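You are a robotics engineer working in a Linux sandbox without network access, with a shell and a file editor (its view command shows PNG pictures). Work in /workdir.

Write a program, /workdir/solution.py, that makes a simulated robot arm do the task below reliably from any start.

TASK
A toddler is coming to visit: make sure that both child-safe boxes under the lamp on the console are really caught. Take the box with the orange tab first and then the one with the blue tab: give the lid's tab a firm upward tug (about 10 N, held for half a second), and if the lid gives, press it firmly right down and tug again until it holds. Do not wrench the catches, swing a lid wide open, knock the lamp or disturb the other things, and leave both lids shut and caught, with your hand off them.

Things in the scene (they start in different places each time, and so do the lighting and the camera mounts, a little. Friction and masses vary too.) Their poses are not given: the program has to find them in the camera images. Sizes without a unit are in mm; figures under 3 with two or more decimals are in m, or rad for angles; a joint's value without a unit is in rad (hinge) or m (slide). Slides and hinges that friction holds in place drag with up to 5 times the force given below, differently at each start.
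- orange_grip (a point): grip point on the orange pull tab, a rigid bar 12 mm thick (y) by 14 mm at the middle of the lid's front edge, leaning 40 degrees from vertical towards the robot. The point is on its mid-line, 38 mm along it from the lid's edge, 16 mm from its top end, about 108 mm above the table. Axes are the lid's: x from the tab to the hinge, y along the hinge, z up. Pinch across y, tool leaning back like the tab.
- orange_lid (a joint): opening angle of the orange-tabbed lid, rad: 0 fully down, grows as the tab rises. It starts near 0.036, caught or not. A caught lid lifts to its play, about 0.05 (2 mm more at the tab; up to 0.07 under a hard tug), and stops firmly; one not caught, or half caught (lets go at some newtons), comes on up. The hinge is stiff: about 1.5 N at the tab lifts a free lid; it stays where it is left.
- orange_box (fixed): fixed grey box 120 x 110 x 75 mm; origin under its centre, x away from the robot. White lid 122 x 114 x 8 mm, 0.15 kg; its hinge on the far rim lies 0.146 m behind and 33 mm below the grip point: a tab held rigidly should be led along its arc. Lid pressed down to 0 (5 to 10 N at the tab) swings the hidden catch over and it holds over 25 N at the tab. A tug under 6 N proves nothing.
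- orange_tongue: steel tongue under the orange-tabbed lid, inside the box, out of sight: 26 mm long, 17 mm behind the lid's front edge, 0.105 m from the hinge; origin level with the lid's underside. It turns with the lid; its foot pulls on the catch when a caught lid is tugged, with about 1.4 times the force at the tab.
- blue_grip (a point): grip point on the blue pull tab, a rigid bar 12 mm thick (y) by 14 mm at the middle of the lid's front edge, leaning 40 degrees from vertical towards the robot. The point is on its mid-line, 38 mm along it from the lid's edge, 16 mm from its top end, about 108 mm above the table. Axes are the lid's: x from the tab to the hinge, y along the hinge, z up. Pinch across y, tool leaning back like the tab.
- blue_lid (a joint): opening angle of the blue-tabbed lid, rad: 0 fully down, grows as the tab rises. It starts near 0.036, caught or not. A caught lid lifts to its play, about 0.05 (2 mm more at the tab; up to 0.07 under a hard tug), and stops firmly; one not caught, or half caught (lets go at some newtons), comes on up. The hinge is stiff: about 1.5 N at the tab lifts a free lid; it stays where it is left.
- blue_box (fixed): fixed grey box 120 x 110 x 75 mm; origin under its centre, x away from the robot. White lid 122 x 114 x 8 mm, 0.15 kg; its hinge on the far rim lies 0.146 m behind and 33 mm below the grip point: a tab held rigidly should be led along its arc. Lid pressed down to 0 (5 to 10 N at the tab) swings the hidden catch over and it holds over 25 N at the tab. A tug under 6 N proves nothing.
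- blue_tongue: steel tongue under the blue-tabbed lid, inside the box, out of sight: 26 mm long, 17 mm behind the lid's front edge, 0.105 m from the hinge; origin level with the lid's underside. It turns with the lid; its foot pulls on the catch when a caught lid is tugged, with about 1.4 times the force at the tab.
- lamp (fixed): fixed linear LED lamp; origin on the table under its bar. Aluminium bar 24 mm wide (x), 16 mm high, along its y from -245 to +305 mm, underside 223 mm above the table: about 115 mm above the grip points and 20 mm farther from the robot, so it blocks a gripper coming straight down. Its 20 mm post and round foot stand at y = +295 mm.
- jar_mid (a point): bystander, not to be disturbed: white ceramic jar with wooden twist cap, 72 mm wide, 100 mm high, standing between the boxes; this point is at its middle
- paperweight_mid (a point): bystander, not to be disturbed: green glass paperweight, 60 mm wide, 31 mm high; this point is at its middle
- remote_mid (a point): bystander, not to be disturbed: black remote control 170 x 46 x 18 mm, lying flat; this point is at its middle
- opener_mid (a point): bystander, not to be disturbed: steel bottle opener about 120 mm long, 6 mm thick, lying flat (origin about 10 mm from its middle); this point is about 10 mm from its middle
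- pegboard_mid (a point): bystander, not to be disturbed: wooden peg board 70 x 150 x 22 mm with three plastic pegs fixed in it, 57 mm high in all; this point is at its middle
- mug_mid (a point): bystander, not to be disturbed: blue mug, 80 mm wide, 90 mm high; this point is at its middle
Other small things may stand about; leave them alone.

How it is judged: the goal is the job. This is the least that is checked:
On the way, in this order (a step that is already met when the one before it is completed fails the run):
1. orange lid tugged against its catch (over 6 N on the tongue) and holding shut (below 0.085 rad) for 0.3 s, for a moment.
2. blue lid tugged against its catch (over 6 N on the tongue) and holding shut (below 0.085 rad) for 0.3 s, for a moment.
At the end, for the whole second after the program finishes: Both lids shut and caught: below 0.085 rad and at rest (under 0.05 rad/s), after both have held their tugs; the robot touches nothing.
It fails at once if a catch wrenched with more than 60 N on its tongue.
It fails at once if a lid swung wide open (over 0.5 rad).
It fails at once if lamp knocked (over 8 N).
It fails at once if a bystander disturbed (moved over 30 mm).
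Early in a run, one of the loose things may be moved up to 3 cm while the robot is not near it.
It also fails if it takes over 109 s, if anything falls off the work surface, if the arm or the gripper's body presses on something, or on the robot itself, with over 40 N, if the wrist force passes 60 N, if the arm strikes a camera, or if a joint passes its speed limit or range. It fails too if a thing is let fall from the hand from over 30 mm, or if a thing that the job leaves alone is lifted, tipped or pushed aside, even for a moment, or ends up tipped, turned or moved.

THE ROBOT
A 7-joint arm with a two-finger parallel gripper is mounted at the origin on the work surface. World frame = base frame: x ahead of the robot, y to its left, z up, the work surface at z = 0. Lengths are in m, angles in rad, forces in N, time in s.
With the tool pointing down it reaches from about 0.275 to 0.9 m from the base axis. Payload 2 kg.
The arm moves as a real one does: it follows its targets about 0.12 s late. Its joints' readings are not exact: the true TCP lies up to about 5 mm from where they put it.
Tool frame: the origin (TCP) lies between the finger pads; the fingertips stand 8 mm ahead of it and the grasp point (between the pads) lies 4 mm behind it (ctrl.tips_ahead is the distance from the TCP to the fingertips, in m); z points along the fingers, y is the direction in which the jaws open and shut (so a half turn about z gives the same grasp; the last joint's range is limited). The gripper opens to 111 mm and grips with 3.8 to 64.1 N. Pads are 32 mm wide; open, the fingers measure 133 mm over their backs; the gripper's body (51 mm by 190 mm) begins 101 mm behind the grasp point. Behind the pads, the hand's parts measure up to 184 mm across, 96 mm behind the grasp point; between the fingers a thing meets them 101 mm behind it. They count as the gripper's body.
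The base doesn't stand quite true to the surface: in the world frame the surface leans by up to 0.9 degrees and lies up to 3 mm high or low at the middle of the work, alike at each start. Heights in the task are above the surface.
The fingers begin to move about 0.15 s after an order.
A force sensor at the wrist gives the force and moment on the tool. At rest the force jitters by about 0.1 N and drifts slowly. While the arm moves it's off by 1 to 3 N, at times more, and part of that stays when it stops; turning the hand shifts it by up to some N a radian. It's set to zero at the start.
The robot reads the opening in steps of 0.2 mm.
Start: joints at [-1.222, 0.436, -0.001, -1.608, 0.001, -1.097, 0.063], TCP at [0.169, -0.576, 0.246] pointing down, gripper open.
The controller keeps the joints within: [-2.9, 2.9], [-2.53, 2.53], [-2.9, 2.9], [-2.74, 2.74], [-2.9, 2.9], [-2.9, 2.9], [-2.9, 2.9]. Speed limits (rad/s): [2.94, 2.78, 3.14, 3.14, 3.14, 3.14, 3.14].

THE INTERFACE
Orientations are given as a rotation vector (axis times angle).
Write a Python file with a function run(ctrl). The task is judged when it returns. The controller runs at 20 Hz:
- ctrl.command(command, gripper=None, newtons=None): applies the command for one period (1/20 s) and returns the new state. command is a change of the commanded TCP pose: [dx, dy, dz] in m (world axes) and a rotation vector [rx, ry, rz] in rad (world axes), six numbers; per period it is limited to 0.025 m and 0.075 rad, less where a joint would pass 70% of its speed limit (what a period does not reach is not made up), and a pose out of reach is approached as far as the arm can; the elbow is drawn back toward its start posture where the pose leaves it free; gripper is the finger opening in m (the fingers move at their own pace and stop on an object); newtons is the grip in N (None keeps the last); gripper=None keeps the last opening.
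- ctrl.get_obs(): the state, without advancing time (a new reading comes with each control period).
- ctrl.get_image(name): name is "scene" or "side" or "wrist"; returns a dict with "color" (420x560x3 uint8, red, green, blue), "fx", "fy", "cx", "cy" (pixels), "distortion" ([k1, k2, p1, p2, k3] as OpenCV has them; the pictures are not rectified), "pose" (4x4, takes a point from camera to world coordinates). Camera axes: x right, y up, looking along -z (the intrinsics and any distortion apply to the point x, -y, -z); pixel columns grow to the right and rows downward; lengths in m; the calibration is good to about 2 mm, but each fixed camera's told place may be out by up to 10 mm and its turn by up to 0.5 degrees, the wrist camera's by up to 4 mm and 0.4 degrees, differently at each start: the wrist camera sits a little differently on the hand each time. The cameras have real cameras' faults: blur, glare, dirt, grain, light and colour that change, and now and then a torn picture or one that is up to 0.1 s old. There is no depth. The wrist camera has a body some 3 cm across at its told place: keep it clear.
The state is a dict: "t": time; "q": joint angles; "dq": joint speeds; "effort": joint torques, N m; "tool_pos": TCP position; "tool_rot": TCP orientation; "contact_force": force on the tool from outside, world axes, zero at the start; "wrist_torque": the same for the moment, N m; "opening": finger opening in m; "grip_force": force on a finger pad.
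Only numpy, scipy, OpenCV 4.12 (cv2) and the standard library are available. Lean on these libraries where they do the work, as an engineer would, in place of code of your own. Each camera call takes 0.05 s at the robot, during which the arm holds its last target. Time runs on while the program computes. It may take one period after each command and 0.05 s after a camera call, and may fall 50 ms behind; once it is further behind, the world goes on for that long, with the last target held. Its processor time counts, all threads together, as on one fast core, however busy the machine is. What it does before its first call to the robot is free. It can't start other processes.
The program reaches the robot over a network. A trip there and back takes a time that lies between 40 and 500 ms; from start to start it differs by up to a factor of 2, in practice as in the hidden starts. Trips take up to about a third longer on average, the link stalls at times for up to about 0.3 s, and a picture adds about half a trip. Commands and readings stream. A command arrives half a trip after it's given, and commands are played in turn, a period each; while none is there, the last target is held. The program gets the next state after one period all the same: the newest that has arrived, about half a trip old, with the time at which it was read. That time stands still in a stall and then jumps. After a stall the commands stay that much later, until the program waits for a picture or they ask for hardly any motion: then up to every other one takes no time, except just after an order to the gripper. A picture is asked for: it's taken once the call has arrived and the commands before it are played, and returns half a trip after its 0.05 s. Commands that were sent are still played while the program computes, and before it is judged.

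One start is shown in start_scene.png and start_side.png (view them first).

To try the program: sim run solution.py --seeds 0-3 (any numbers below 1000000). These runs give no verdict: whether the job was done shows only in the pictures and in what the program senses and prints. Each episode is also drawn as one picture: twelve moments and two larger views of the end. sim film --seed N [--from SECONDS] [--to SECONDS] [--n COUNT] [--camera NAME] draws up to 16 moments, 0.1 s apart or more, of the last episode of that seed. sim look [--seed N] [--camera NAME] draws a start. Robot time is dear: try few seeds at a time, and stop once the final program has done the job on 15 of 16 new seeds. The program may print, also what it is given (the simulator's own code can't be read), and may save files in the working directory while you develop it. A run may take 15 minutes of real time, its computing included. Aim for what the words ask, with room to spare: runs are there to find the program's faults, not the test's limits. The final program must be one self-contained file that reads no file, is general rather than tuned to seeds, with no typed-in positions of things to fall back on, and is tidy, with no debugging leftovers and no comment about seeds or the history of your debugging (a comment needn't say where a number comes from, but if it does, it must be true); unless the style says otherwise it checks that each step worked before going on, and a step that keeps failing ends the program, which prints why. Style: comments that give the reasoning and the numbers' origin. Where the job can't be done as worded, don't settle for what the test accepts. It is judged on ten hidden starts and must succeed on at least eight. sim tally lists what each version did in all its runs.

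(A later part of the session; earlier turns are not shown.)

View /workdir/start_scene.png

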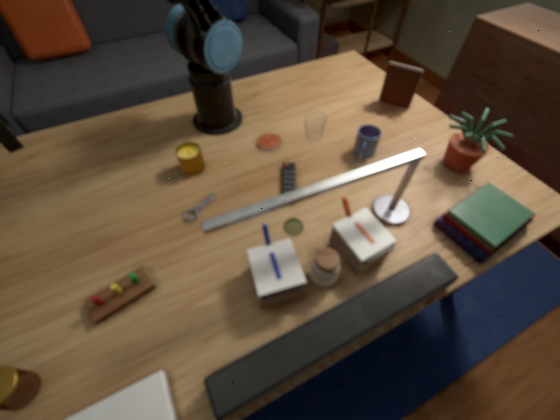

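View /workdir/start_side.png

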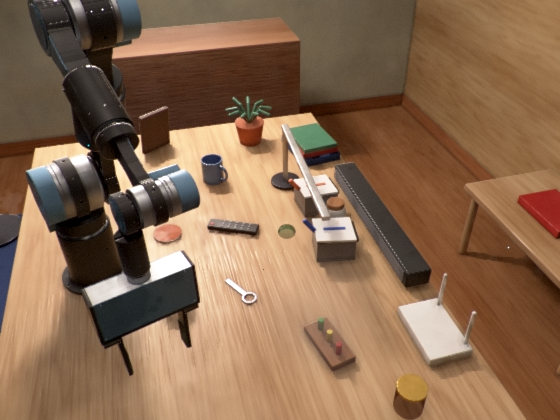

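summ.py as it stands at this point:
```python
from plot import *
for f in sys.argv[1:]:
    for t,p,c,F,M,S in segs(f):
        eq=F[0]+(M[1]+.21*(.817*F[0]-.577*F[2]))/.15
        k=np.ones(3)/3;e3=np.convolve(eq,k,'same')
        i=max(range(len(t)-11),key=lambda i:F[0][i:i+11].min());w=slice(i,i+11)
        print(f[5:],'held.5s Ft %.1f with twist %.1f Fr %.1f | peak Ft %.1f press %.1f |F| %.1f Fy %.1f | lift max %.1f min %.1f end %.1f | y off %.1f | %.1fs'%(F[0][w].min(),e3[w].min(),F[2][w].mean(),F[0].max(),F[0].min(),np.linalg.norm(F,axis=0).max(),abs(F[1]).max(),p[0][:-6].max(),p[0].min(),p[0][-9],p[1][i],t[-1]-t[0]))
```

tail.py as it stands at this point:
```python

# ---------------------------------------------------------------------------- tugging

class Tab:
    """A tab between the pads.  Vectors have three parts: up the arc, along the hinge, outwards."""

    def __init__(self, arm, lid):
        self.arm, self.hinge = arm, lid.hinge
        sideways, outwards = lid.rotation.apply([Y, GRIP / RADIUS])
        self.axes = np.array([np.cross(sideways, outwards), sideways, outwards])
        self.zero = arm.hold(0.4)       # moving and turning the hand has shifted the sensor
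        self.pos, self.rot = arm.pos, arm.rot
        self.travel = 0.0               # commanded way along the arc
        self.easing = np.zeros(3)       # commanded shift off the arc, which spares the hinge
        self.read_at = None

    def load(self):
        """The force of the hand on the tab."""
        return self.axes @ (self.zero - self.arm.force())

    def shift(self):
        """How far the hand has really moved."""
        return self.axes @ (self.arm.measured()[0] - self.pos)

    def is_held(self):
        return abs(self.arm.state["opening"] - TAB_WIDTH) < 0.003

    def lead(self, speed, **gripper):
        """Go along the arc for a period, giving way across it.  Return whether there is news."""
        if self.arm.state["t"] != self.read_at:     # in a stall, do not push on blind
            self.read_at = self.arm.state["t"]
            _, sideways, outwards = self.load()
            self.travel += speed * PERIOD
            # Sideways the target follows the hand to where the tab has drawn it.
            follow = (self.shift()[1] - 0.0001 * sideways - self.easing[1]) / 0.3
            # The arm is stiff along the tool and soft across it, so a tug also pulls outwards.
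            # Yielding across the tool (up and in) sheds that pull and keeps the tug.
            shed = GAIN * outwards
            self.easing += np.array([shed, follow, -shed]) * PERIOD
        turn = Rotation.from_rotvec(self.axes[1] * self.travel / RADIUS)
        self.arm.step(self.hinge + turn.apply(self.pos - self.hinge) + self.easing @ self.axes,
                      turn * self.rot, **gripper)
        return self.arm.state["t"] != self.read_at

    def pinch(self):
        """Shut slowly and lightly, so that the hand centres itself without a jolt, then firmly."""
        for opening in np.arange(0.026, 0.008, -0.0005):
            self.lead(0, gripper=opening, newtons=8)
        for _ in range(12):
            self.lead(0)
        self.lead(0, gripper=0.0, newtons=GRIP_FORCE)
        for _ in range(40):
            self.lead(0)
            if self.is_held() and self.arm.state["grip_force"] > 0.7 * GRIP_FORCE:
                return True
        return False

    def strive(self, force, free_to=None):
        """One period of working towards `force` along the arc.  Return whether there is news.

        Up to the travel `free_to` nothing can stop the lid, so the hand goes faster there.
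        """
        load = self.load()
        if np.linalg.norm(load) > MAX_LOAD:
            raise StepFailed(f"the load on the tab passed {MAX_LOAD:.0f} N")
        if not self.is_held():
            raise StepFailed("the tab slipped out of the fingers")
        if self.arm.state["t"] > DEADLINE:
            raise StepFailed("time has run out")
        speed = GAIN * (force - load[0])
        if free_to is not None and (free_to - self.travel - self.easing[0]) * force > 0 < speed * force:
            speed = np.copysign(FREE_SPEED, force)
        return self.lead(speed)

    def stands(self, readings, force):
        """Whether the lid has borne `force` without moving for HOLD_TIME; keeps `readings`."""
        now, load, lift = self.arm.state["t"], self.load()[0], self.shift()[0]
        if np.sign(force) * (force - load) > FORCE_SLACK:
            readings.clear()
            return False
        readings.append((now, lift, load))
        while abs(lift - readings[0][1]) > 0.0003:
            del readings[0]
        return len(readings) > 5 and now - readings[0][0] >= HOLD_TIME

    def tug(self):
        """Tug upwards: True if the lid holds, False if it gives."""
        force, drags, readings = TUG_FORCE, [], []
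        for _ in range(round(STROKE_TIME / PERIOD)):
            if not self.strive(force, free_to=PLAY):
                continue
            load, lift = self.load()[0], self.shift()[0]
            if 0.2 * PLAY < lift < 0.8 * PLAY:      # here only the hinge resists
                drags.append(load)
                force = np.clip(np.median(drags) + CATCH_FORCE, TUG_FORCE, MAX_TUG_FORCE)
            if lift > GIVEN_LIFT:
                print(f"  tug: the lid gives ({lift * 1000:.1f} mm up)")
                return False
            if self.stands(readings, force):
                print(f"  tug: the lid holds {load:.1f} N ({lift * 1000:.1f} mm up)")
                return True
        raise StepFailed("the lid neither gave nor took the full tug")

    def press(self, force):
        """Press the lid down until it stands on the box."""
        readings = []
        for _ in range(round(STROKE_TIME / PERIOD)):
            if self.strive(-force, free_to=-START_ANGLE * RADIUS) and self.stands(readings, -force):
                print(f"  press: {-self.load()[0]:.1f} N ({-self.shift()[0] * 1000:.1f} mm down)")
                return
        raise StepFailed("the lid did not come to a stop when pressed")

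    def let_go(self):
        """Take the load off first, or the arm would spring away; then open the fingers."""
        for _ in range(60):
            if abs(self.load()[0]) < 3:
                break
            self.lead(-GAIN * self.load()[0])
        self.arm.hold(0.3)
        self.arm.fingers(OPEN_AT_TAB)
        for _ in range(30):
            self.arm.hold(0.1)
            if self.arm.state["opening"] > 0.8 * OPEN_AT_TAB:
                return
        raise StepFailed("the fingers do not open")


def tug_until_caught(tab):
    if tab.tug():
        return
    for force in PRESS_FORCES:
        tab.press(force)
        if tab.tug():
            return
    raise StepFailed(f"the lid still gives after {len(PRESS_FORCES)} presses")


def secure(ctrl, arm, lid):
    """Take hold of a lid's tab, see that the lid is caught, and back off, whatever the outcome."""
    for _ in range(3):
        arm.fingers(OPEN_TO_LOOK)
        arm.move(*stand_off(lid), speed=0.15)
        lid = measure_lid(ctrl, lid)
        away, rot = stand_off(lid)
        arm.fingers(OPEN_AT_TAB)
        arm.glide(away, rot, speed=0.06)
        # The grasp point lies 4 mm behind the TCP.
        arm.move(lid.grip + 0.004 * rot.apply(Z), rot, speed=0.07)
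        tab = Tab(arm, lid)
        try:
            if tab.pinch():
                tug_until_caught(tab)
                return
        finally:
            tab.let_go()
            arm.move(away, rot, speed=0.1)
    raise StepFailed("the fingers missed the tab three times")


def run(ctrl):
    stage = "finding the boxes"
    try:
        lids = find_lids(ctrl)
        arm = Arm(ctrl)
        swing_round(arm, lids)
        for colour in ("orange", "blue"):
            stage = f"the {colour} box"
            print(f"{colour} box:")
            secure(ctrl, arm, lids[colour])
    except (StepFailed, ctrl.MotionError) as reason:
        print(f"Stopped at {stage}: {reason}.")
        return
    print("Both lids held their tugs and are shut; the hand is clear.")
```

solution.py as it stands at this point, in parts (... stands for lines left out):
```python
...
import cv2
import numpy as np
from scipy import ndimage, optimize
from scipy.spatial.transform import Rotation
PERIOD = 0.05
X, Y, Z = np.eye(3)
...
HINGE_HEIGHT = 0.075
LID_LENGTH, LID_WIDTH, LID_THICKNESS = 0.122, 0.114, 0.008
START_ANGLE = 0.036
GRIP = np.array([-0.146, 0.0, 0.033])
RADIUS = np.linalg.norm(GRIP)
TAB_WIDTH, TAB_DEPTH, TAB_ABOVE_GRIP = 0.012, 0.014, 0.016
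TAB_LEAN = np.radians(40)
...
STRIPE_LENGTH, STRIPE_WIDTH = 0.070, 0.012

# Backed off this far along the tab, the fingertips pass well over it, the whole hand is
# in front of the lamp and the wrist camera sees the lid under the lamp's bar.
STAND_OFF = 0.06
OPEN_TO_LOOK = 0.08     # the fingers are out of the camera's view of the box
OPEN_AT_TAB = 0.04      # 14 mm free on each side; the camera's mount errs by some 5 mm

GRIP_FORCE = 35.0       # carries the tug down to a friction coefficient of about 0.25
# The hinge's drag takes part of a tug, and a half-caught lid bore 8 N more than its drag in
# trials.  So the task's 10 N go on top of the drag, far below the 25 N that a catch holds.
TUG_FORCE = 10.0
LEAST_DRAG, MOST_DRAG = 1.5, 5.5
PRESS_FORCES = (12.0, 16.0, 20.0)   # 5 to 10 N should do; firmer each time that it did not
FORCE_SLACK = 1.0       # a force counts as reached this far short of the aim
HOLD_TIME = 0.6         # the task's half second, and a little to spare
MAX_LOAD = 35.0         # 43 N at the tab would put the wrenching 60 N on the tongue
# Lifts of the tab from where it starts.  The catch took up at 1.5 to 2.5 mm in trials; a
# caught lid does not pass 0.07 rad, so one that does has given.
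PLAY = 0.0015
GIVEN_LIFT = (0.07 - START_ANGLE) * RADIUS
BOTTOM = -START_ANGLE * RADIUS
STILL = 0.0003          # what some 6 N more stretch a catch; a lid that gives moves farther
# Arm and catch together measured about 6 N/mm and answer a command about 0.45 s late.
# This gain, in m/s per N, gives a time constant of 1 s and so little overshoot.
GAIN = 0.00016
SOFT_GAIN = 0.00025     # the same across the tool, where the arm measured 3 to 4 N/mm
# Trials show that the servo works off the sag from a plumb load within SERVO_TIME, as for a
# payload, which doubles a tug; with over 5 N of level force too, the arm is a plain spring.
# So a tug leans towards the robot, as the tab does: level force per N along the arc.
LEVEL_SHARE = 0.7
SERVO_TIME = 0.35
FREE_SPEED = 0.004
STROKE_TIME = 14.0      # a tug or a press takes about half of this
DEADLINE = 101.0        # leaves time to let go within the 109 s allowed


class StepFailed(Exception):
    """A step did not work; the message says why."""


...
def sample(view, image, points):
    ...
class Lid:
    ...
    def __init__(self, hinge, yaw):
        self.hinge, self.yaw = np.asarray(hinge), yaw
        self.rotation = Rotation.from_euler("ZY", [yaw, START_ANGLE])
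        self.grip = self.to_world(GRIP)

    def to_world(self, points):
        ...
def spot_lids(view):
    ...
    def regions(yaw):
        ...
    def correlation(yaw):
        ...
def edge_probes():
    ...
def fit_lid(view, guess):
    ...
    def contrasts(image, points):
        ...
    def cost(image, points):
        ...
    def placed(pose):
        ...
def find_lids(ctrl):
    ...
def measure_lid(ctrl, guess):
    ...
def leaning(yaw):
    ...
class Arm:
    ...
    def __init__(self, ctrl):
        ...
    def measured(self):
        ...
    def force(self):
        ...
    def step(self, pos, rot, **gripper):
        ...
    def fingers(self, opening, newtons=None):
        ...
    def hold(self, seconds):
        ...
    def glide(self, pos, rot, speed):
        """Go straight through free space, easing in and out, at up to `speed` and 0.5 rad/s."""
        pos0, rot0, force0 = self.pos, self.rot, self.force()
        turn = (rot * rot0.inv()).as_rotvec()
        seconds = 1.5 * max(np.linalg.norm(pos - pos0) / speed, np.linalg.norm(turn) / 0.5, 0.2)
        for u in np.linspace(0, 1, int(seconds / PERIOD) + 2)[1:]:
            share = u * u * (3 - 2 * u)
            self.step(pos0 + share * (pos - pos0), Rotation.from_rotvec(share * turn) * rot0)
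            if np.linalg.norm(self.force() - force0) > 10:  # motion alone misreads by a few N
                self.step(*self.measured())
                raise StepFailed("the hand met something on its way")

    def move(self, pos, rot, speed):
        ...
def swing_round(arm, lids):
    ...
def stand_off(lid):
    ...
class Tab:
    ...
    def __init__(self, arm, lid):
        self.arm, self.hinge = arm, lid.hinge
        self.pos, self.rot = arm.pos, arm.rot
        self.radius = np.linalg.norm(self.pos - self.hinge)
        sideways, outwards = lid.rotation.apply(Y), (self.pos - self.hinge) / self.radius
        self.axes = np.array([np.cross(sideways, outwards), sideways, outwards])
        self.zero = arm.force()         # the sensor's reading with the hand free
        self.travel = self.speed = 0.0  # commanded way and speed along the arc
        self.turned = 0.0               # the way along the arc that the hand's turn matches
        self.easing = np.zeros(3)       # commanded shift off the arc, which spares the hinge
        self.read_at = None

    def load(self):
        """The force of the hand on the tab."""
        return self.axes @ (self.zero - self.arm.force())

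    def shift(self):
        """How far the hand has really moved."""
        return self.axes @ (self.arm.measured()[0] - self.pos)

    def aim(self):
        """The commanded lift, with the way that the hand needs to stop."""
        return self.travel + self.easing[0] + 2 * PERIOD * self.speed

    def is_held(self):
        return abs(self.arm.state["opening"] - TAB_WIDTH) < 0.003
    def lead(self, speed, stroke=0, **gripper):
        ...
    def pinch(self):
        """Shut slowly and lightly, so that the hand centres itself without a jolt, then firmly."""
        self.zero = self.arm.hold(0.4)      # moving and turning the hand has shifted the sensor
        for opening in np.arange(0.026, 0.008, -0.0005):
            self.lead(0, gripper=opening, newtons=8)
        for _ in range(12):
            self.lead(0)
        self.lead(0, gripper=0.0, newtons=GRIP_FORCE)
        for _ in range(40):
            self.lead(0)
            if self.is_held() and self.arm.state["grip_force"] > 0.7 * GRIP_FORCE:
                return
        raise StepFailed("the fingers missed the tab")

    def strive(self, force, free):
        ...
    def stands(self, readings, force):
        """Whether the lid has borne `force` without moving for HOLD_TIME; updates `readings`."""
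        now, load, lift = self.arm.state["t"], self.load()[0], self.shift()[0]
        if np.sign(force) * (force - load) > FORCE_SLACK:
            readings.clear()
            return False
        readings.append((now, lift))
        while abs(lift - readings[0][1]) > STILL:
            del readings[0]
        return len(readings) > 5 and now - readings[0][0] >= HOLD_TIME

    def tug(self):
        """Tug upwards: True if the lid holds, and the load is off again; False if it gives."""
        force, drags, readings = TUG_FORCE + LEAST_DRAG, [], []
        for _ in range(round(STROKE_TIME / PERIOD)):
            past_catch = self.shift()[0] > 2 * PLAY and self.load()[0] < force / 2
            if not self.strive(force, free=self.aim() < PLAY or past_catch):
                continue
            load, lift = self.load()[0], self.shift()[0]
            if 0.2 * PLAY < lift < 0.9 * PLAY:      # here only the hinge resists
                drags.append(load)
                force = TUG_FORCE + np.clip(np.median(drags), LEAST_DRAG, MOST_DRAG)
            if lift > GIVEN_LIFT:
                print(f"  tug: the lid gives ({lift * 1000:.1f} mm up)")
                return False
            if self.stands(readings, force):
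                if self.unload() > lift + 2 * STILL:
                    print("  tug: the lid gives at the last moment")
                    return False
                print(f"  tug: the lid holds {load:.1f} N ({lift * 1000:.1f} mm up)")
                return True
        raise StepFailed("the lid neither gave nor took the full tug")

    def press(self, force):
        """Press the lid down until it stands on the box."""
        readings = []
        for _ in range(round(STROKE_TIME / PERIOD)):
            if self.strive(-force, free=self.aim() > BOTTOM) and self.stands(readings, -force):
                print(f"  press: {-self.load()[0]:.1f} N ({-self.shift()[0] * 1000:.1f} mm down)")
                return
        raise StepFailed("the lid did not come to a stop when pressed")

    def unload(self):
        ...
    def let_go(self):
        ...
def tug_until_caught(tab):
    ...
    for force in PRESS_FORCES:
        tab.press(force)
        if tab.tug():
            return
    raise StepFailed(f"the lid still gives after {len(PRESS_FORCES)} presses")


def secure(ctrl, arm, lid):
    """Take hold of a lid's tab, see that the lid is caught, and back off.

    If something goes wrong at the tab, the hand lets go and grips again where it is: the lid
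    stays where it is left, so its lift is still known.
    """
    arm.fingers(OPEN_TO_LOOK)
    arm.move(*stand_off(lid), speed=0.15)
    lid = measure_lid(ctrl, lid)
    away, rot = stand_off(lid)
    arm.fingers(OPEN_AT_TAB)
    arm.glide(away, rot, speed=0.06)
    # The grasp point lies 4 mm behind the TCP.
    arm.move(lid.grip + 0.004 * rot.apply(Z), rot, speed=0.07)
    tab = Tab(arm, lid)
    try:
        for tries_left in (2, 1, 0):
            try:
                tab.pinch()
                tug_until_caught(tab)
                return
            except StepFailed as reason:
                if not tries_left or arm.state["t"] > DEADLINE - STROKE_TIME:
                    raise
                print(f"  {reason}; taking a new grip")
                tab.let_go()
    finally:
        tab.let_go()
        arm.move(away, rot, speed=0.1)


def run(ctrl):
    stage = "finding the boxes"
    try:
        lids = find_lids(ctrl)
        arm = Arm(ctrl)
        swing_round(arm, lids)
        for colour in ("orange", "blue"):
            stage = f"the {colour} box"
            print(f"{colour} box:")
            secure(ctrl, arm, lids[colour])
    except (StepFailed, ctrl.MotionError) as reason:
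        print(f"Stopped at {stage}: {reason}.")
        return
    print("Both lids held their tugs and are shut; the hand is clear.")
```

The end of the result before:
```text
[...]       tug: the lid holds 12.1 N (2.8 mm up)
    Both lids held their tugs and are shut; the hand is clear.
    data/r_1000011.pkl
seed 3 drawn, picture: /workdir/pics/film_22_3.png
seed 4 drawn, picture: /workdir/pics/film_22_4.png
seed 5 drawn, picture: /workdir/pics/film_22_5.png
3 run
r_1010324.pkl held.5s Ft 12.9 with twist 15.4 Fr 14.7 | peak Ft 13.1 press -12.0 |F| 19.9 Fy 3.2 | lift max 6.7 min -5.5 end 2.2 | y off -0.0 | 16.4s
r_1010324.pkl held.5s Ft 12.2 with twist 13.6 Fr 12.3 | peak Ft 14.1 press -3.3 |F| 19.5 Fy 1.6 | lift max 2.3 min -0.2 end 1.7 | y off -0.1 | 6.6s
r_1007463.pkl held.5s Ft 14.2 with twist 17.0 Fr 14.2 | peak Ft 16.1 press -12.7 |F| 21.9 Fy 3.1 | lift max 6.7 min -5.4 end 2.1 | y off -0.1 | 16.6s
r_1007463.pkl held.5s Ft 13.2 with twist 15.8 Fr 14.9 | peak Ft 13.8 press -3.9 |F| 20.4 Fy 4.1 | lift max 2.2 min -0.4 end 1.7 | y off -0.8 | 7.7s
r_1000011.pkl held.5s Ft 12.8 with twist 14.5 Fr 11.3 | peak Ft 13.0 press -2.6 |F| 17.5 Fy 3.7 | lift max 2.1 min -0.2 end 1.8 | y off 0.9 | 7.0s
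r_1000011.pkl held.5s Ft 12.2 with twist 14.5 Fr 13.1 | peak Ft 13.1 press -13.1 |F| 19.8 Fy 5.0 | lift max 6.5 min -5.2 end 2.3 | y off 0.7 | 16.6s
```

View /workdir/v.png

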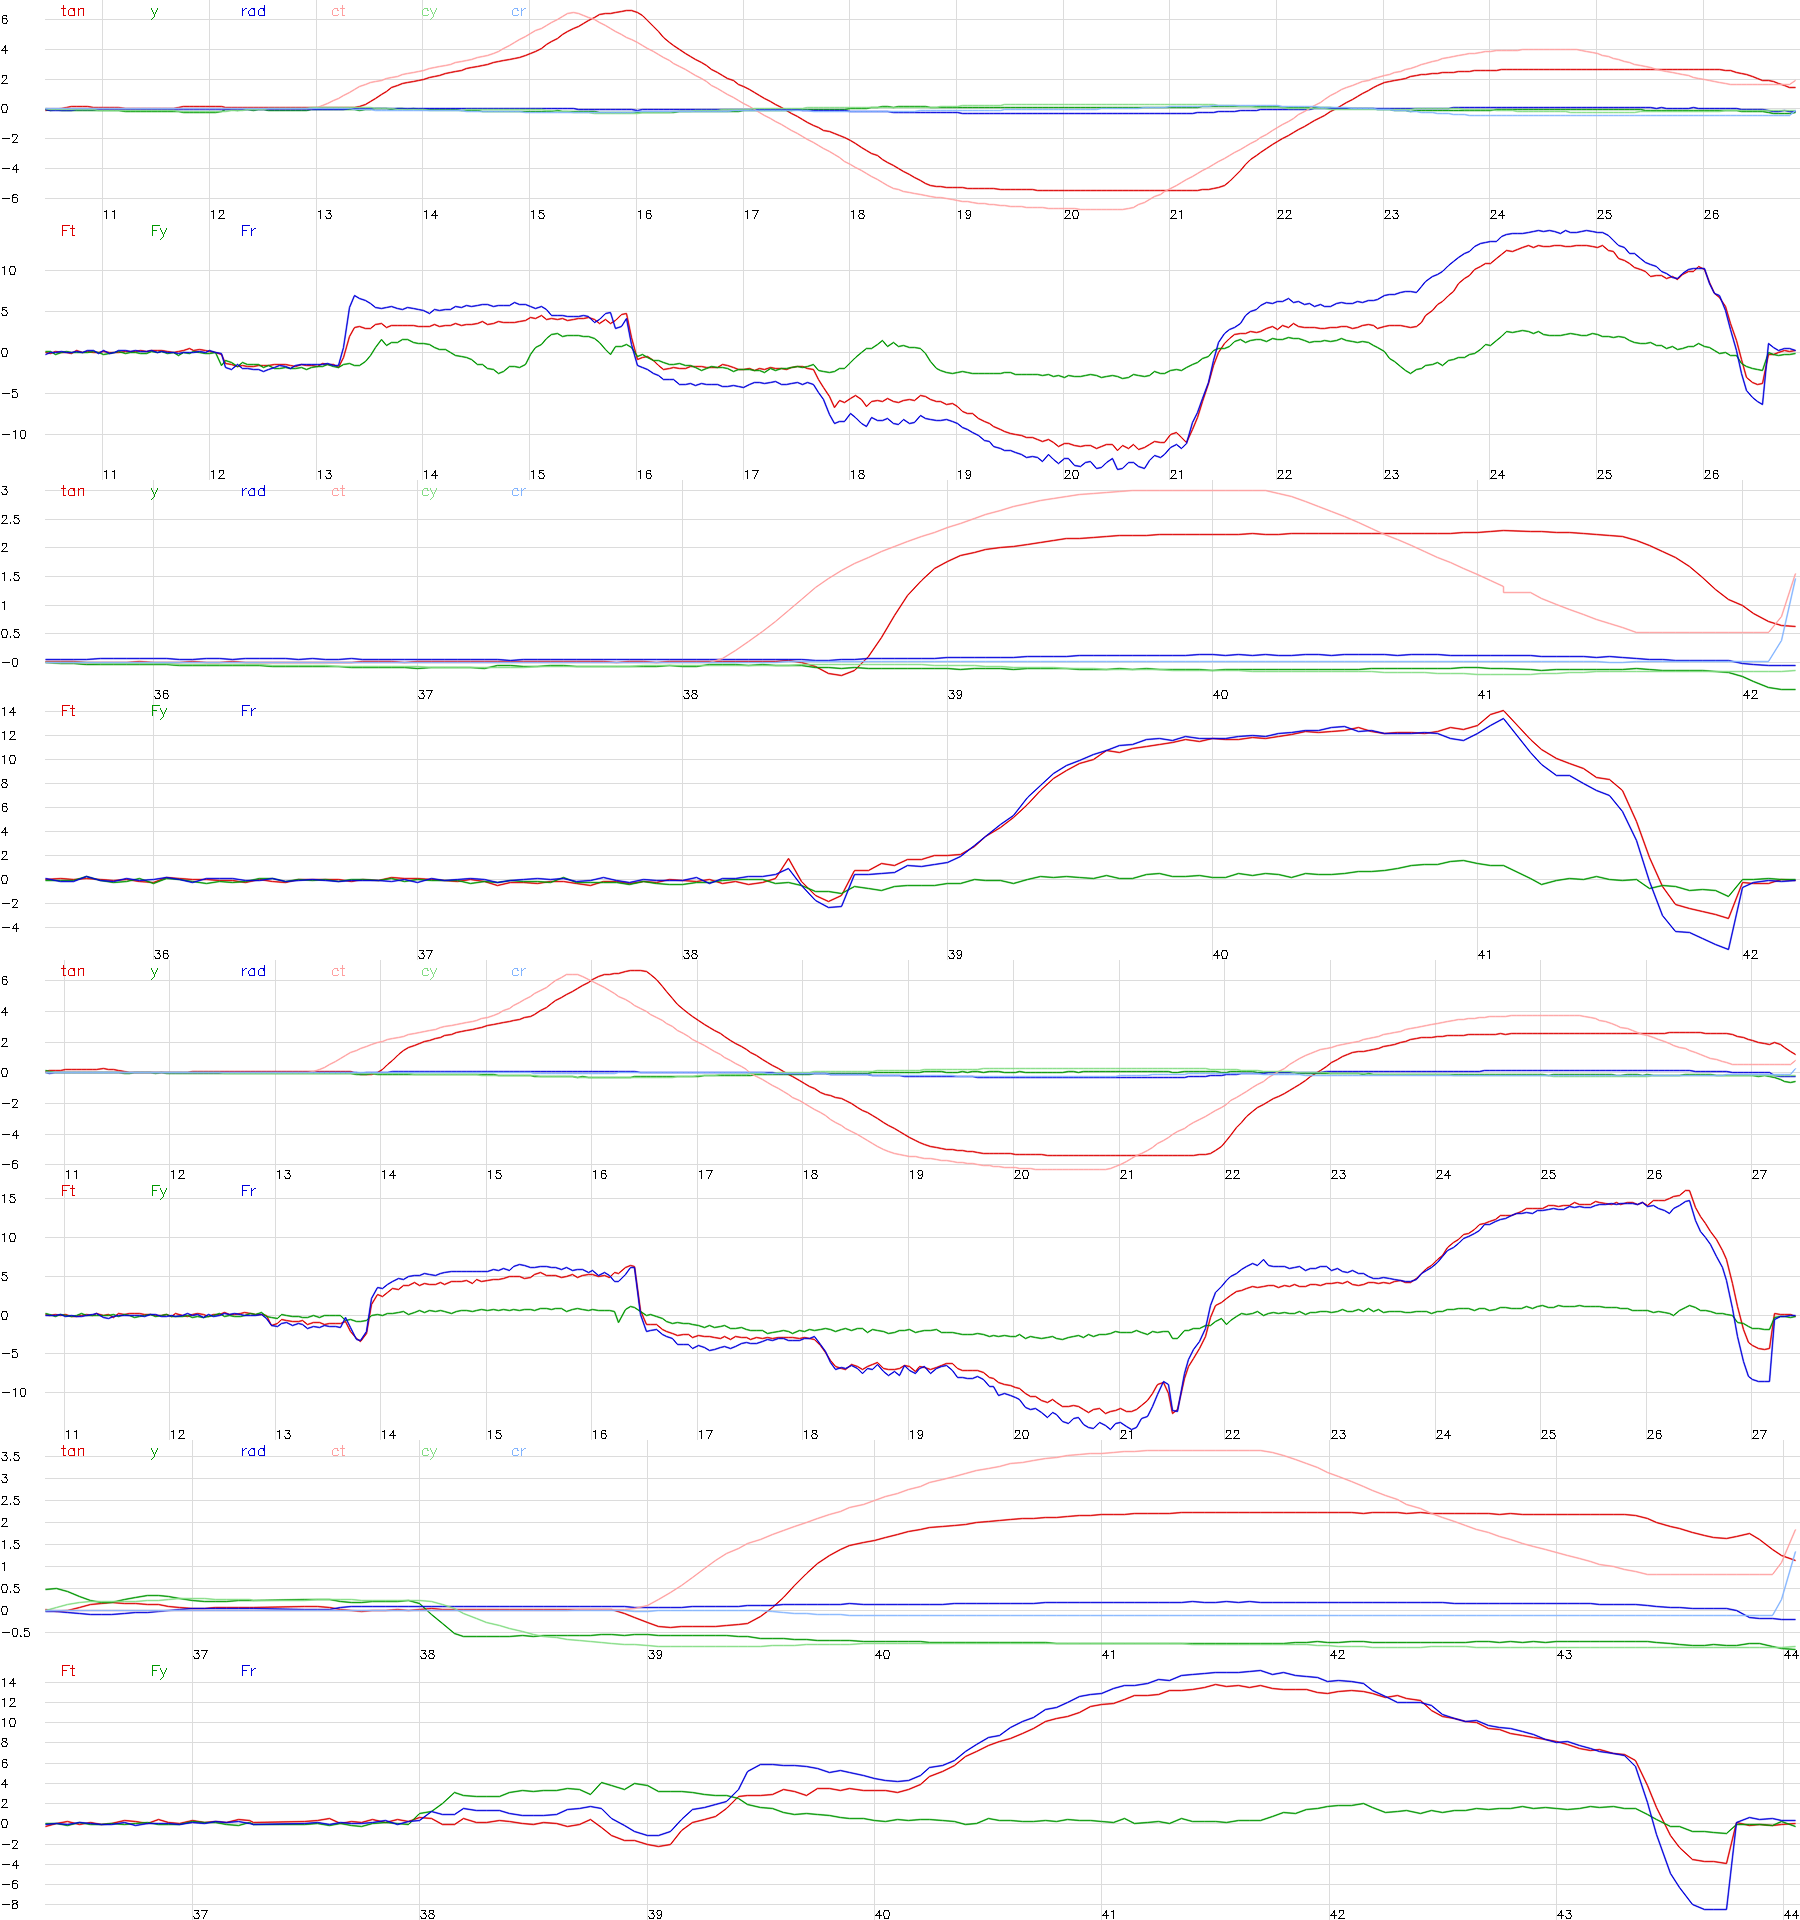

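```bash
cd /workdir; [ -f sol_v5.py ] || cp solution.py sol_v5.py; python3 - <<'E'
s=open('sol_v5.py').read()
def rep(a,b):
    global s
    assert a in s,a
    s=s.replace(a,b)
a=s.index("def secure(ctrl");b=s.index("def run(ctrl)")
s=s[:a]+'''def visit(ctrl, arm, guess):
    """Measure a lid, take hold of its tab and get it caught; back off whatever the outcome."""
    arm.fingers(OPEN_TO_LOOK)
    arm.move(*stand_off(guess), speed=0.15)
    lid = measure_lid(ctrl, guess)
    away, rot = stand_off(lid)
    arm.fingers(OPEN_AT_TAB)
    arm.glide(away, rot, speed=0.06)
    tab = None
    try:
        # The grasp point lies 4 mm behind the TCP.
        arm.move(lid.grip + 0.004 * rot.apply(Z), rot, speed=0.07)
        tab = Tab(arm, lid)
        tab.pinch()
        tug_until_caught(tab)
    finally:
        if tab:
            tab.let_go()
        arm.move(away, rot, speed=0.1)


def secure(ctrl, arm, guess):
    """Visit a box, and again from a fresh look if a step failed and there is time."""
    for tries_left in (2, 1, 0):
        try:
            return visit(ctrl, arm, guess)
        except StepFailed as reason:
            if not tries_left or arm.state["t"] > DEADLINE - VISIT_TIME:
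                raise
            print(f"  {reason}; starting afresh")


'''+s[b:]
rep("DEADLINE = 101.0 ","VISIT_TIME = 14.0       # about the least that looking, gripping and one tug take\nDEADLINE = 101.0 ")
rep("# a tug or a press takes about half of this","# a tug or a press takes about a third of this")
rep("        self.zero = self.arm.hold(0.4)      # moving and turning the hand has shifted the sensor\n","")
rep("        self.zero = arm.force()         # the sensor's reading with the hand free\n","        self.zero = arm.hold(0.4)       # moving and turning the hand has shifted the sensor\n        self.datum = 0.0                # the way along the arc at which the lid has START_ANGLE\n")
rep('''    def aim(self):''','''    def lift(self):
        """How far the tab is above where a lid starts."""
        return self.shift()[0] - self.datum

    def aim(self):''')
rep("2 * PERIOD * self.speed\n","2 * PERIOD * self.speed - self.datum\n")
i=s.index("    def aim(self)");s=s[:i]+s[i:].replace("self.shift()[0]","self.lift()")
rep('''mm down)")
''','''mm down)")
                self.datum = self.shift()[0] - BOTTOM   # here the lid's angle is known to be 0
''')
rep("pos0, rot0, force0 = self.pos, self.rot, self.force()","pos0, rot0, force0 = self.pos, self.rot, np.linalg.norm(self.force())")
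rep("if np.linalg.norm(self.force() - force0) > 10:","if np.linalg.norm(self.force()) > force0 + 10:")
rep("# carries the tug down to a friction coefficient of about 0.25","# two pads carry a 20 N pull down to a friction coefficient of 0.3")
rep("# what some 6 N more stretch a catch; a lid that gives moves farther","# a loaded catch yields less than this; a lid that gives moves farther")
open('solution.py','w').write(s)
E
cat > inject.py <<'E'

# fault injection: first press stops short of the bottom; the visit then fails once with the lid right down
_press=Tab.press;_n=[0]
def _p(self,force):
    _n[0]+=1
    if _n[0]==1:
        while self.lift()>0.002: self.strive(-force,True)
        print('  (injected: shallow press)');return
    _press(self,force)
    if _n[0]==2: raise StepFailed('injected failure')
Tab.press=_p
E
cat solution.py inject.py logwrap.py > dev_inject.py; sim run dev_inject.py --seeds 0 | tee out.txt; python3 summ.py $(grep -o 'data/r_.*pkl' out.txt); sed -n 1,62p solution.py; sed -n '/^class Tab/,$p' solution.py; awk 'length>100' solution.py
```

```text
seed 0: ran (65.08 s, 0.91 s of it while the program computed)
  peaks (forces smoothed over 0.04 s; joint_speed as a share of its limit): {'wrist_N': 37.01, 'joint_speed': 0.2}
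  printed:
    orange box:
      tug: the lid gives (5.2 mm up)
      (injected: shallow press)
      tug: the lid gives (5.1 mm up)
      press: 16.4 N (5.9 mm down)
      injected failure; starting afresh
      tug: the lid gives (5.1 mm up)
      press: 23.3 N (0.4 mm down)
      the load on the tab passed 35 N; starting afresh
      tug: the lid gives (5.2 mm up)
    Stopped at the orange box: the load on the tab passed 35 N.
    data/r_991747.pkl
seed 0 drawn, picture: /workdir/pics/film_23_0.png
1 run
r_991747.pkl held.5s Ft 5.2 with twist 6.8 Fr 7.7 | peak Ft 6.9 press -16.4 |F| 24.4 Fy 3.7 | lift max 7.0 min -6.0 end -5.7 | y off -0.2 | 16.9s
r_991747.pkl held.5s Ft 2.9 with twist 3.5 Fr 1.2 | peak Ft 4.0 press -27.3 |F| 38.4 Fy 5.0 | lift max 6.7 min -0.5 end 0.1 | y off -0.5 | 9.7s
r_991747.pkl held.5s Ft 2.9 with twist 3.6 Fr 4.9 | peak Ft 5.0 press -25.4 |F| 37.2 Fy 5.3 | lift max 6.9 min -0.7 end -0.0 | y off -0.2 | 9.9s
"""Make sure that the two child-safe boxes are caught: orange first, then blue.

The scene camera finds the lids and the wrist camera measures each from close by.
The hand pinches the tab and leads it along its arc under force control: tug, and
if the lid gives, press it right down and tug again.  Units: m, rad, N, s.
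"""
import cv2
import numpy as np
from scipy import ndimage, optimize
from scipy.spatial.transform import Rotation

PERIOD = 0.05
X, Y, Z = np.eye(3)

# Geometry from the task.  Lid frame: origin at the middle of the hinge, x from the
# tab to the hinge, y along the hinge, z up.
HINGE_HEIGHT = 0.075
LID_LENGTH, LID_WIDTH, LID_THICKNESS = 0.122, 0.114, 0.008
START_ANGLE = 0.036
GRIP = np.array([-0.146, 0.0, 0.033])
RADIUS = np.linalg.norm(GRIP)
TAB_WIDTH, TAB_DEPTH, TAB_ABOVE_GRIP = 0.012, 0.014, 0.016
TAB_LEAN = np.radians(40)
# Each lid has a stripe of its tab's colour in its middle, measured in wrist pictures.
STRIPE_LENGTH, STRIPE_WIDTH = 0.070, 0.012

# Backed off this far along the tab, the fingertips pass well over it, the whole hand is
# in front of the lamp and the wrist camera sees the lid under the lamp's bar.
STAND_OFF = 0.06
OPEN_TO_LOOK = 0.08     # the fingers are out of the camera's view of the box
OPEN_AT_TAB = 0.04      # 14 mm free on each side; the camera's mount errs by some 5 mm

GRIP_FORCE = 35.0       # two pads carry a 20 N pull down to a friction coefficient of 0.3
# The hinge's drag takes part of a tug, and a half-caught lid bore 8 N more than its drag in
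# trials.  So the task's 10 N go on top of the drag, far below the 25 N that a catch holds.
TUG_FORCE = 10.0
LEAST_DRAG, MOST_DRAG = 1.5, 5.5
PRESS_FORCES = (12.0, 16.0, 20.0)   # 5 to 10 N should do; firmer each time that it did not
FORCE_SLACK = 1.0       # a force counts as reached this far short of the aim
HOLD_TIME = 0.6         # the task's half second, and a little to spare
MAX_LOAD = 35.0         # 43 N at the tab would put the wrenching 60 N on the tongue
# Lifts of the tab from where it starts.  The catch took up at 1.5 to 2.5 mm in trials; a
# caught lid does not pass 0.07 rad, so one that does has given.
PLAY = 0.0015
GIVEN_LIFT = (0.07 - START_ANGLE) * RADIUS
BOTTOM = -START_ANGLE * RADIUS
STILL = 0.0003          # a loaded catch yields less than this; a lid that gives moves farther
# Arm and catch together measured about 6 N/mm and answer a command about 0.45 s late.
# This gain, in m/s per N, gives a time constant of 1 s and so little overshoot.
GAIN = 0.00016
SOFT_GAIN = 0.00025     # the same across the tool, where the arm measured 3 to 4 N/mm
# Trials show that the servo works off the sag from a plumb load within SERVO_TIME, as for a
# payload, which doubles a tug; with over 5 N of level force too, the arm is a plain spring.
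# So a tug leans towards the robot, as the tab does: level force per N along the arc.
LEVEL_SHARE = 0.7
SERVO_TIME = 0.35
FREE_SPEED = 0.004
STROKE_TIME = 14.0      # a tug or a press takes about a third of this
VISIT_TIME = 14.0       # about the least that looking, gripping and one tug take
DEADLINE = 101.0        # leaves time to let go within the 109 s allowed


class Tab:
    """A tab between the pads.  Vectors have three parts: up the arc, along the hinge, outwards."""

    def __init__(self, arm, lid):
        self.arm, self.hinge = arm, lid.hinge
        self.pos, self.rot = arm.pos, arm.rot
        self.radius = np.linalg.norm(self.pos - self.hinge)
        sideways, outwards = lid.rotation.apply(Y), (self.pos - self.hinge) / self.radius
        self.axes = np.array([np.cross(sideways, outwards), sideways, outwards])
        self.zero = arm.hold(0.4)       # moving and turning the hand has shifted the sensor
        self.datum = 0.0                # the way along the arc at which the lid has START_ANGLE
        self.travel = self.speed = 0.0  # commanded way and speed along the arc
        self.turned = 0.0               # the way along the arc that the hand's turn matches
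        self.easing = np.zeros(3)       # commanded shift off the arc, which spares the hinge
        self.read_at = None

    def load(self):
        """The force of the hand on the tab."""
        return self.axes @ (self.zero - self.arm.force())

    def shift(self):
        """How far the hand has really moved."""
        return self.axes @ (self.arm.measured()[0] - self.pos)

    def lift(self):
        """How far the tab is above where a lid starts."""
        return self.shift()[0] - self.datum

    def aim(self):
        """The commanded lift, with the way that the hand needs to stop."""
        return self.travel + self.easing[0] + 2 * PERIOD * self.speed - self.datum

    def is_held(self):
        return abs(self.arm.state["opening"] - TAB_WIDTH) < 0.003

    def lead(self, speed, stroke=0, **gripper):
        """Go along the arc for a period, giving way across it.  Return whether there is news.

        `stroke` is 1 in a tug, -1 in a press and otherwise 0.
        """
        if self.arm.state["t"] != self.read_at:     # in a stall, do not push on blind
            self.read_at = self.arm.state["t"]
            self.speed += 0.4 * (speed - self.speed)    # a sudden change would jolt the tab
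            self.travel += self.speed * PERIOD
            load = self.load()
            level = load @ self.axes * [1, 1, 0]
            _, sideways, outwards = self.axes @ level
            # Sideways the target follows the hand to where the tab has drawn it.
            follow = (self.shift()[1] - self.easing[1]) / SERVO_TIME - SOFT_GAIN * sideways
            # Yielding across the tool (up and in) sheds outward pull and keeps the tug.
            # What lies within the sensor's error is left alone.
            excess = outwards - LEVEL_SHARE * load[0]
            shed = SOFT_GAIN * (excess - np.clip(excess, -1.5, 1.5))
            self.easing += np.array([shed, follow, -shed]) * PERIOD
        # The hand turns with the lid, but only the way of the stroke: turning it back under
        # load reverses the joints unevenly, and that added 8 N in trials.
        if stroke * (self.travel - self.turned) > 0:
            most = 1.5 * FREE_SPEED * PERIOD
            self.turned += np.clip(max(self.travel, BOTTOM) - self.turned, -most, most)
        swing, turn = (Rotation.from_rotvec(self.axes[1] * way / self.radius)
                       for way in (self.travel, self.turned))
        self.arm.step(self.hinge + swing.apply(self.pos - self.hinge) + self.easing @ self.axes,
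                      turn * self.rot, **gripper)
        return self.arm.state["t"] != self.read_at

    def pinch(self):
        """Shut slowly and lightly, so that the hand centres itself without a jolt, then firmly."""
        for opening in np.arange(0.026, 0.008, -0.0005):
            self.lead(0, gripper=opening, newtons=8)
        for _ in range(12):
            self.lead(0)
        self.lead(0, gripper=0.0, newtons=GRIP_FORCE)
        for _ in range(40):
            self.lead(0)
            if self.is_held() and self.arm.state["grip_force"] > 0.7 * GRIP_FORCE:
                return
        raise StepFailed("the fingers missed the tab")

    def strive(self, force, free):
        """One period of working towards `force` along the arc.  Return whether there is news.

        `free` says that nothing can stop the lid here, so that the hand may go faster.
        """
        load, stroke = self.load(), int(np.sign(force))
        if np.linalg.norm(load) > MAX_LOAD:
            raise StepFailed(f"the load on the tab passed {MAX_LOAD:.0f} N")
        if not self.is_held():
            raise StepFailed("the tab slipped out of the fingers")
        if self.arm.state["t"] > DEADLINE:
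            raise StepFailed("time has run out")
        lacking = force - load[0]
        return self.lead(stroke * FREE_SPEED if free and stroke * lacking > 0 else GAIN * lacking,
                         stroke)

    def stands(self, readings, force):
        """Whether the lid has borne `force` without moving for HOLD_TIME; updates `readings`."""
        now, load, lift = self.arm.state["t"], self.load()[0], self.lift()
        if np.sign(force) * (force - load) > FORCE_SLACK:
            readings.clear()
            return False
        readings.append((now, lift))
        while abs(lift - readings[0][1]) > STILL:
            del readings[0]
        return len(readings) > 5 and now - readings[0][0] >= HOLD_TIME

    def tug(self):
        """Tug upwards: True if the lid holds, and the load is off again; False if it gives."""
        force, drags, readings = TUG_FORCE + LEAST_DRAG, [], []
        for _ in range(round(STROKE_TIME / PERIOD)):
            past_catch = self.lift() > 2 * PLAY and self.load()[0] < force / 2
            if not self.strive(force, free=self.aim() < PLAY or past_catch):
                continue
            load, lift = self.load()[0], self.lift()
            if 0.2 * PLAY < lift < 0.9 * PLAY:      # here only the hinge resists
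                drags.append(load)
                force = TUG_FORCE + np.clip(np.median(drags), LEAST_DRAG, MOST_DRAG)
            if lift > GIVEN_LIFT:
                print(f"  tug: the lid gives ({lift * 1000:.1f} mm up)")
                return False
            if self.stands(readings, force):
                if self.unload() > lift + 2 * STILL:
                    print("  tug: the lid gives at the last moment")
                    return False
                print(f"  tug: the lid holds {load:.1f} N ({lift * 1000:.1f} mm up)")
                return True
        raise StepFailed("the lid neither gave nor took the full tug")

    def press(self, force):
        """Press the lid down until it stands on the box."""
        readings = []
        for _ in range(round(STROKE_TIME / PERIOD)):
            if self.strive(-force, free=self.aim() > BOTTOM) and self.stands(readings, -force):
                print(f"  press: {-self.load()[0]:.1f} N ({-self.lift() * 1000:.1f} mm down)")
                self.datum = self.shift()[0] - BOTTOM   # here the lid's angle is known to be 0
                return
        raise StepFailed("the lid did not come to a stop when pressed")

    def unload(self):
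        """Ease most of the load off the tab.  Return the greatest lift on the way."""
        highest = self.lift()
        for _ in range(50):
            if abs(self.load()[0]) < 5:     # the commands still on their way take off the rest
                break
            self.lead(-GAIN * self.load()[0])
            highest = max(highest, self.lift())
        return highest

    def let_go(self):
        self.unload()       # or the arm would spring away
        self.arm.fingers(OPEN_AT_TAB)
        for _ in range(30):
            self.arm.hold(0.1)
            if self.arm.state["opening"] > 0.8 * OPEN_AT_TAB:
                return
        raise StepFailed("the fingers do not open")


def tug_until_caught(tab):
    if tab.tug():
        return
    for force in PRESS_FORCES:
        tab.press(force)
        if tab.tug():
            return
    raise StepFailed(f"the lid still gives after {len(PRESS_FORCES)} presses")


def visit(ctrl, arm, guess):
    """Measure a lid, take hold of its tab and get it caught; back off whatever the outcome."""
    arm.fingers(OPEN_TO_LOOK)
    arm.move(*stand_off(guess), speed=0.15)
    lid = measure_lid(ctrl, guess)
    away, rot = stand_off(lid)
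    arm.fingers(OPEN_AT_TAB)
    arm.glide(away, rot, speed=0.06)
    tab = None
    try:
        # The grasp point lies 4 mm behind the TCP.
        arm.move(lid.grip + 0.004 * rot.apply(Z), rot, speed=0.07)
        tab = Tab(arm, lid)
        tab.pinch()
        tug_until_caught(tab)
    finally:
        if tab:
            tab.let_go()
        arm.move(away, rot, speed=0.1)


def secure(ctrl, arm, guess):
    """Visit a box, and again from a fresh look if a step failed and there is time."""
    for tries_left in (2, 1, 0):
        try:
            return visit(ctrl, arm, guess)
        except StepFailed as reason:
            if not tries_left or arm.state["t"] > DEADLINE - VISIT_TIME:
                raise
            print(f"  {reason}; starting afresh")


def run(ctrl):
    stage = "finding the boxes"
    try:
        lids = find_lids(ctrl)
        arm = Arm(ctrl)
        swing_round(arm, lids)
        for colour in ("orange", "blue"):
            stage = f"the {colour} box"
            print(f"{colour} box:")
            secure(ctrl, arm, lids[colour])
    except (StepFailed, ctrl.MotionError) as reason:
        print(f"Stopped at {stage}: {reason}.")
        return
    print("Both lids held their tugs and are shut; the hand is clear.")
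```

```bash
cd /workdir; [ -f sol_v6.py ] || cp solution.py sol_v6.py; python3 - <<'E'
s=open('sol_v6.py').read()
def rep(a,b):
    global s
    assert a in s,a
    s=s.replace(a,b)
rep("        self.grip = self.to_world(GRIP)\n","        self.grip = self.to_world(GRIP)\n        self.left_at = 0.0      # lift at which the hand last left the tab; the stiff hinge keeps it\n")
rep("def __init__(self, arm, lid):","def __init__(self, arm, lid, lift):")
rep("self.datum = 0.0                #","self.datum = -lift              #")
rep("tab = Tab(arm, lid)","tab = Tab(arm, lid, guess.left_at)")
rep("            tab.let_go()\n","            tab.let_go()\n            guess.left_at = tab.lift()\n")
rep("""            most = 1.5 * FREE_SPEED * PERIOD
            self.turned += np.clip(max(self.travel, BOTTOM) - self.turned, -most, most)
""","""            wanted, most = max(self.travel, self.datum + BOTTOM), 1.5 * FREE_SPEED * PERIOD
            self.turned += np.clip(wanted - self.turned, -most, most)
""")
rep("""        lacking = force - load[0]
        return self.lead(stroke * FREE_SPEED if free and stroke * lacking > 0 else GAIN * lacking,
                         stroke)
""","""        if free and load[0] / force < 0.65:
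            return self.lead(stroke * FREE_SPEED, stroke)
        return self.lead(GAIN * (force - load[0]), stroke)
""")
rep("`free` says that nothing can stop the lid here, so that the hand may go faster.","`free` says that no stop is expected here: while the load is light, the hand goes faster.")
rep("(12.0, 16.0, 20.0)","(12.0, 15.0, 18.0)")
open('solution.py','w').write(s)
E
awk 'length>100' solution.py; cat solution.py inject.py logwrap.py > dev_inject.py; sim run dev_inject.py --seeds 0 | tee out.txt; python3 summ.py $(grep -o 'data/r_.*pkl' out.txt)
```

```text
seed 0: ran (63.98 s, 0.97 s of it while the program computed)
  peaks (forces smoothed over 0.04 s; joint_speed as a share of its limit): {'wrist_N': 24.51, 'joint_speed': 0.34}
  printed:
    orange box:
      tug: the lid gives (5.2 mm up)
      (injected: shallow press)
      tug: the lid gives (5.1 mm up)
      press: 15.6 N (5.9 mm down)
      injected failure; starting afresh
      tug: the lid holds 17.1 N (3.6 mm up)
    blue box:
      tug: the lid holds 11.5 N (2.1 mm up)
    Both lids held their tugs and are shut; the hand is clear.
    data/r_991747.pkl
seed 0 drawn, picture: /workdir/pics/film_24_0.png
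1 run
r_991747.pkl held.5s Ft 5.2 with twist 6.8 Fr 7.7 | peak Ft 6.9 press -15.3 |F| 22.5 Fy 3.5 | lift max 7.0 min -5.9 end -5.6 | y off -0.2 | 17.1s
r_991747.pkl held.5s Ft 16.3 with twist 20.9 Fr 14.6 | peak Ft 18.6 press -4.3 |F| 24.6 Fy 4.7 | lift max 8.2 min -0.1 end 7.4 | y off -0.6 | 8.6s
r_991747.pkl held.5s Ft 11.3 with twist 14.0 Fr 12.5 | peak Ft 11.6 press -2.9 |F| 17.8 Fy 6.9 | lift max 2.1 min -0.1 end 1.6 | y off 1.3 | 7.9s
```

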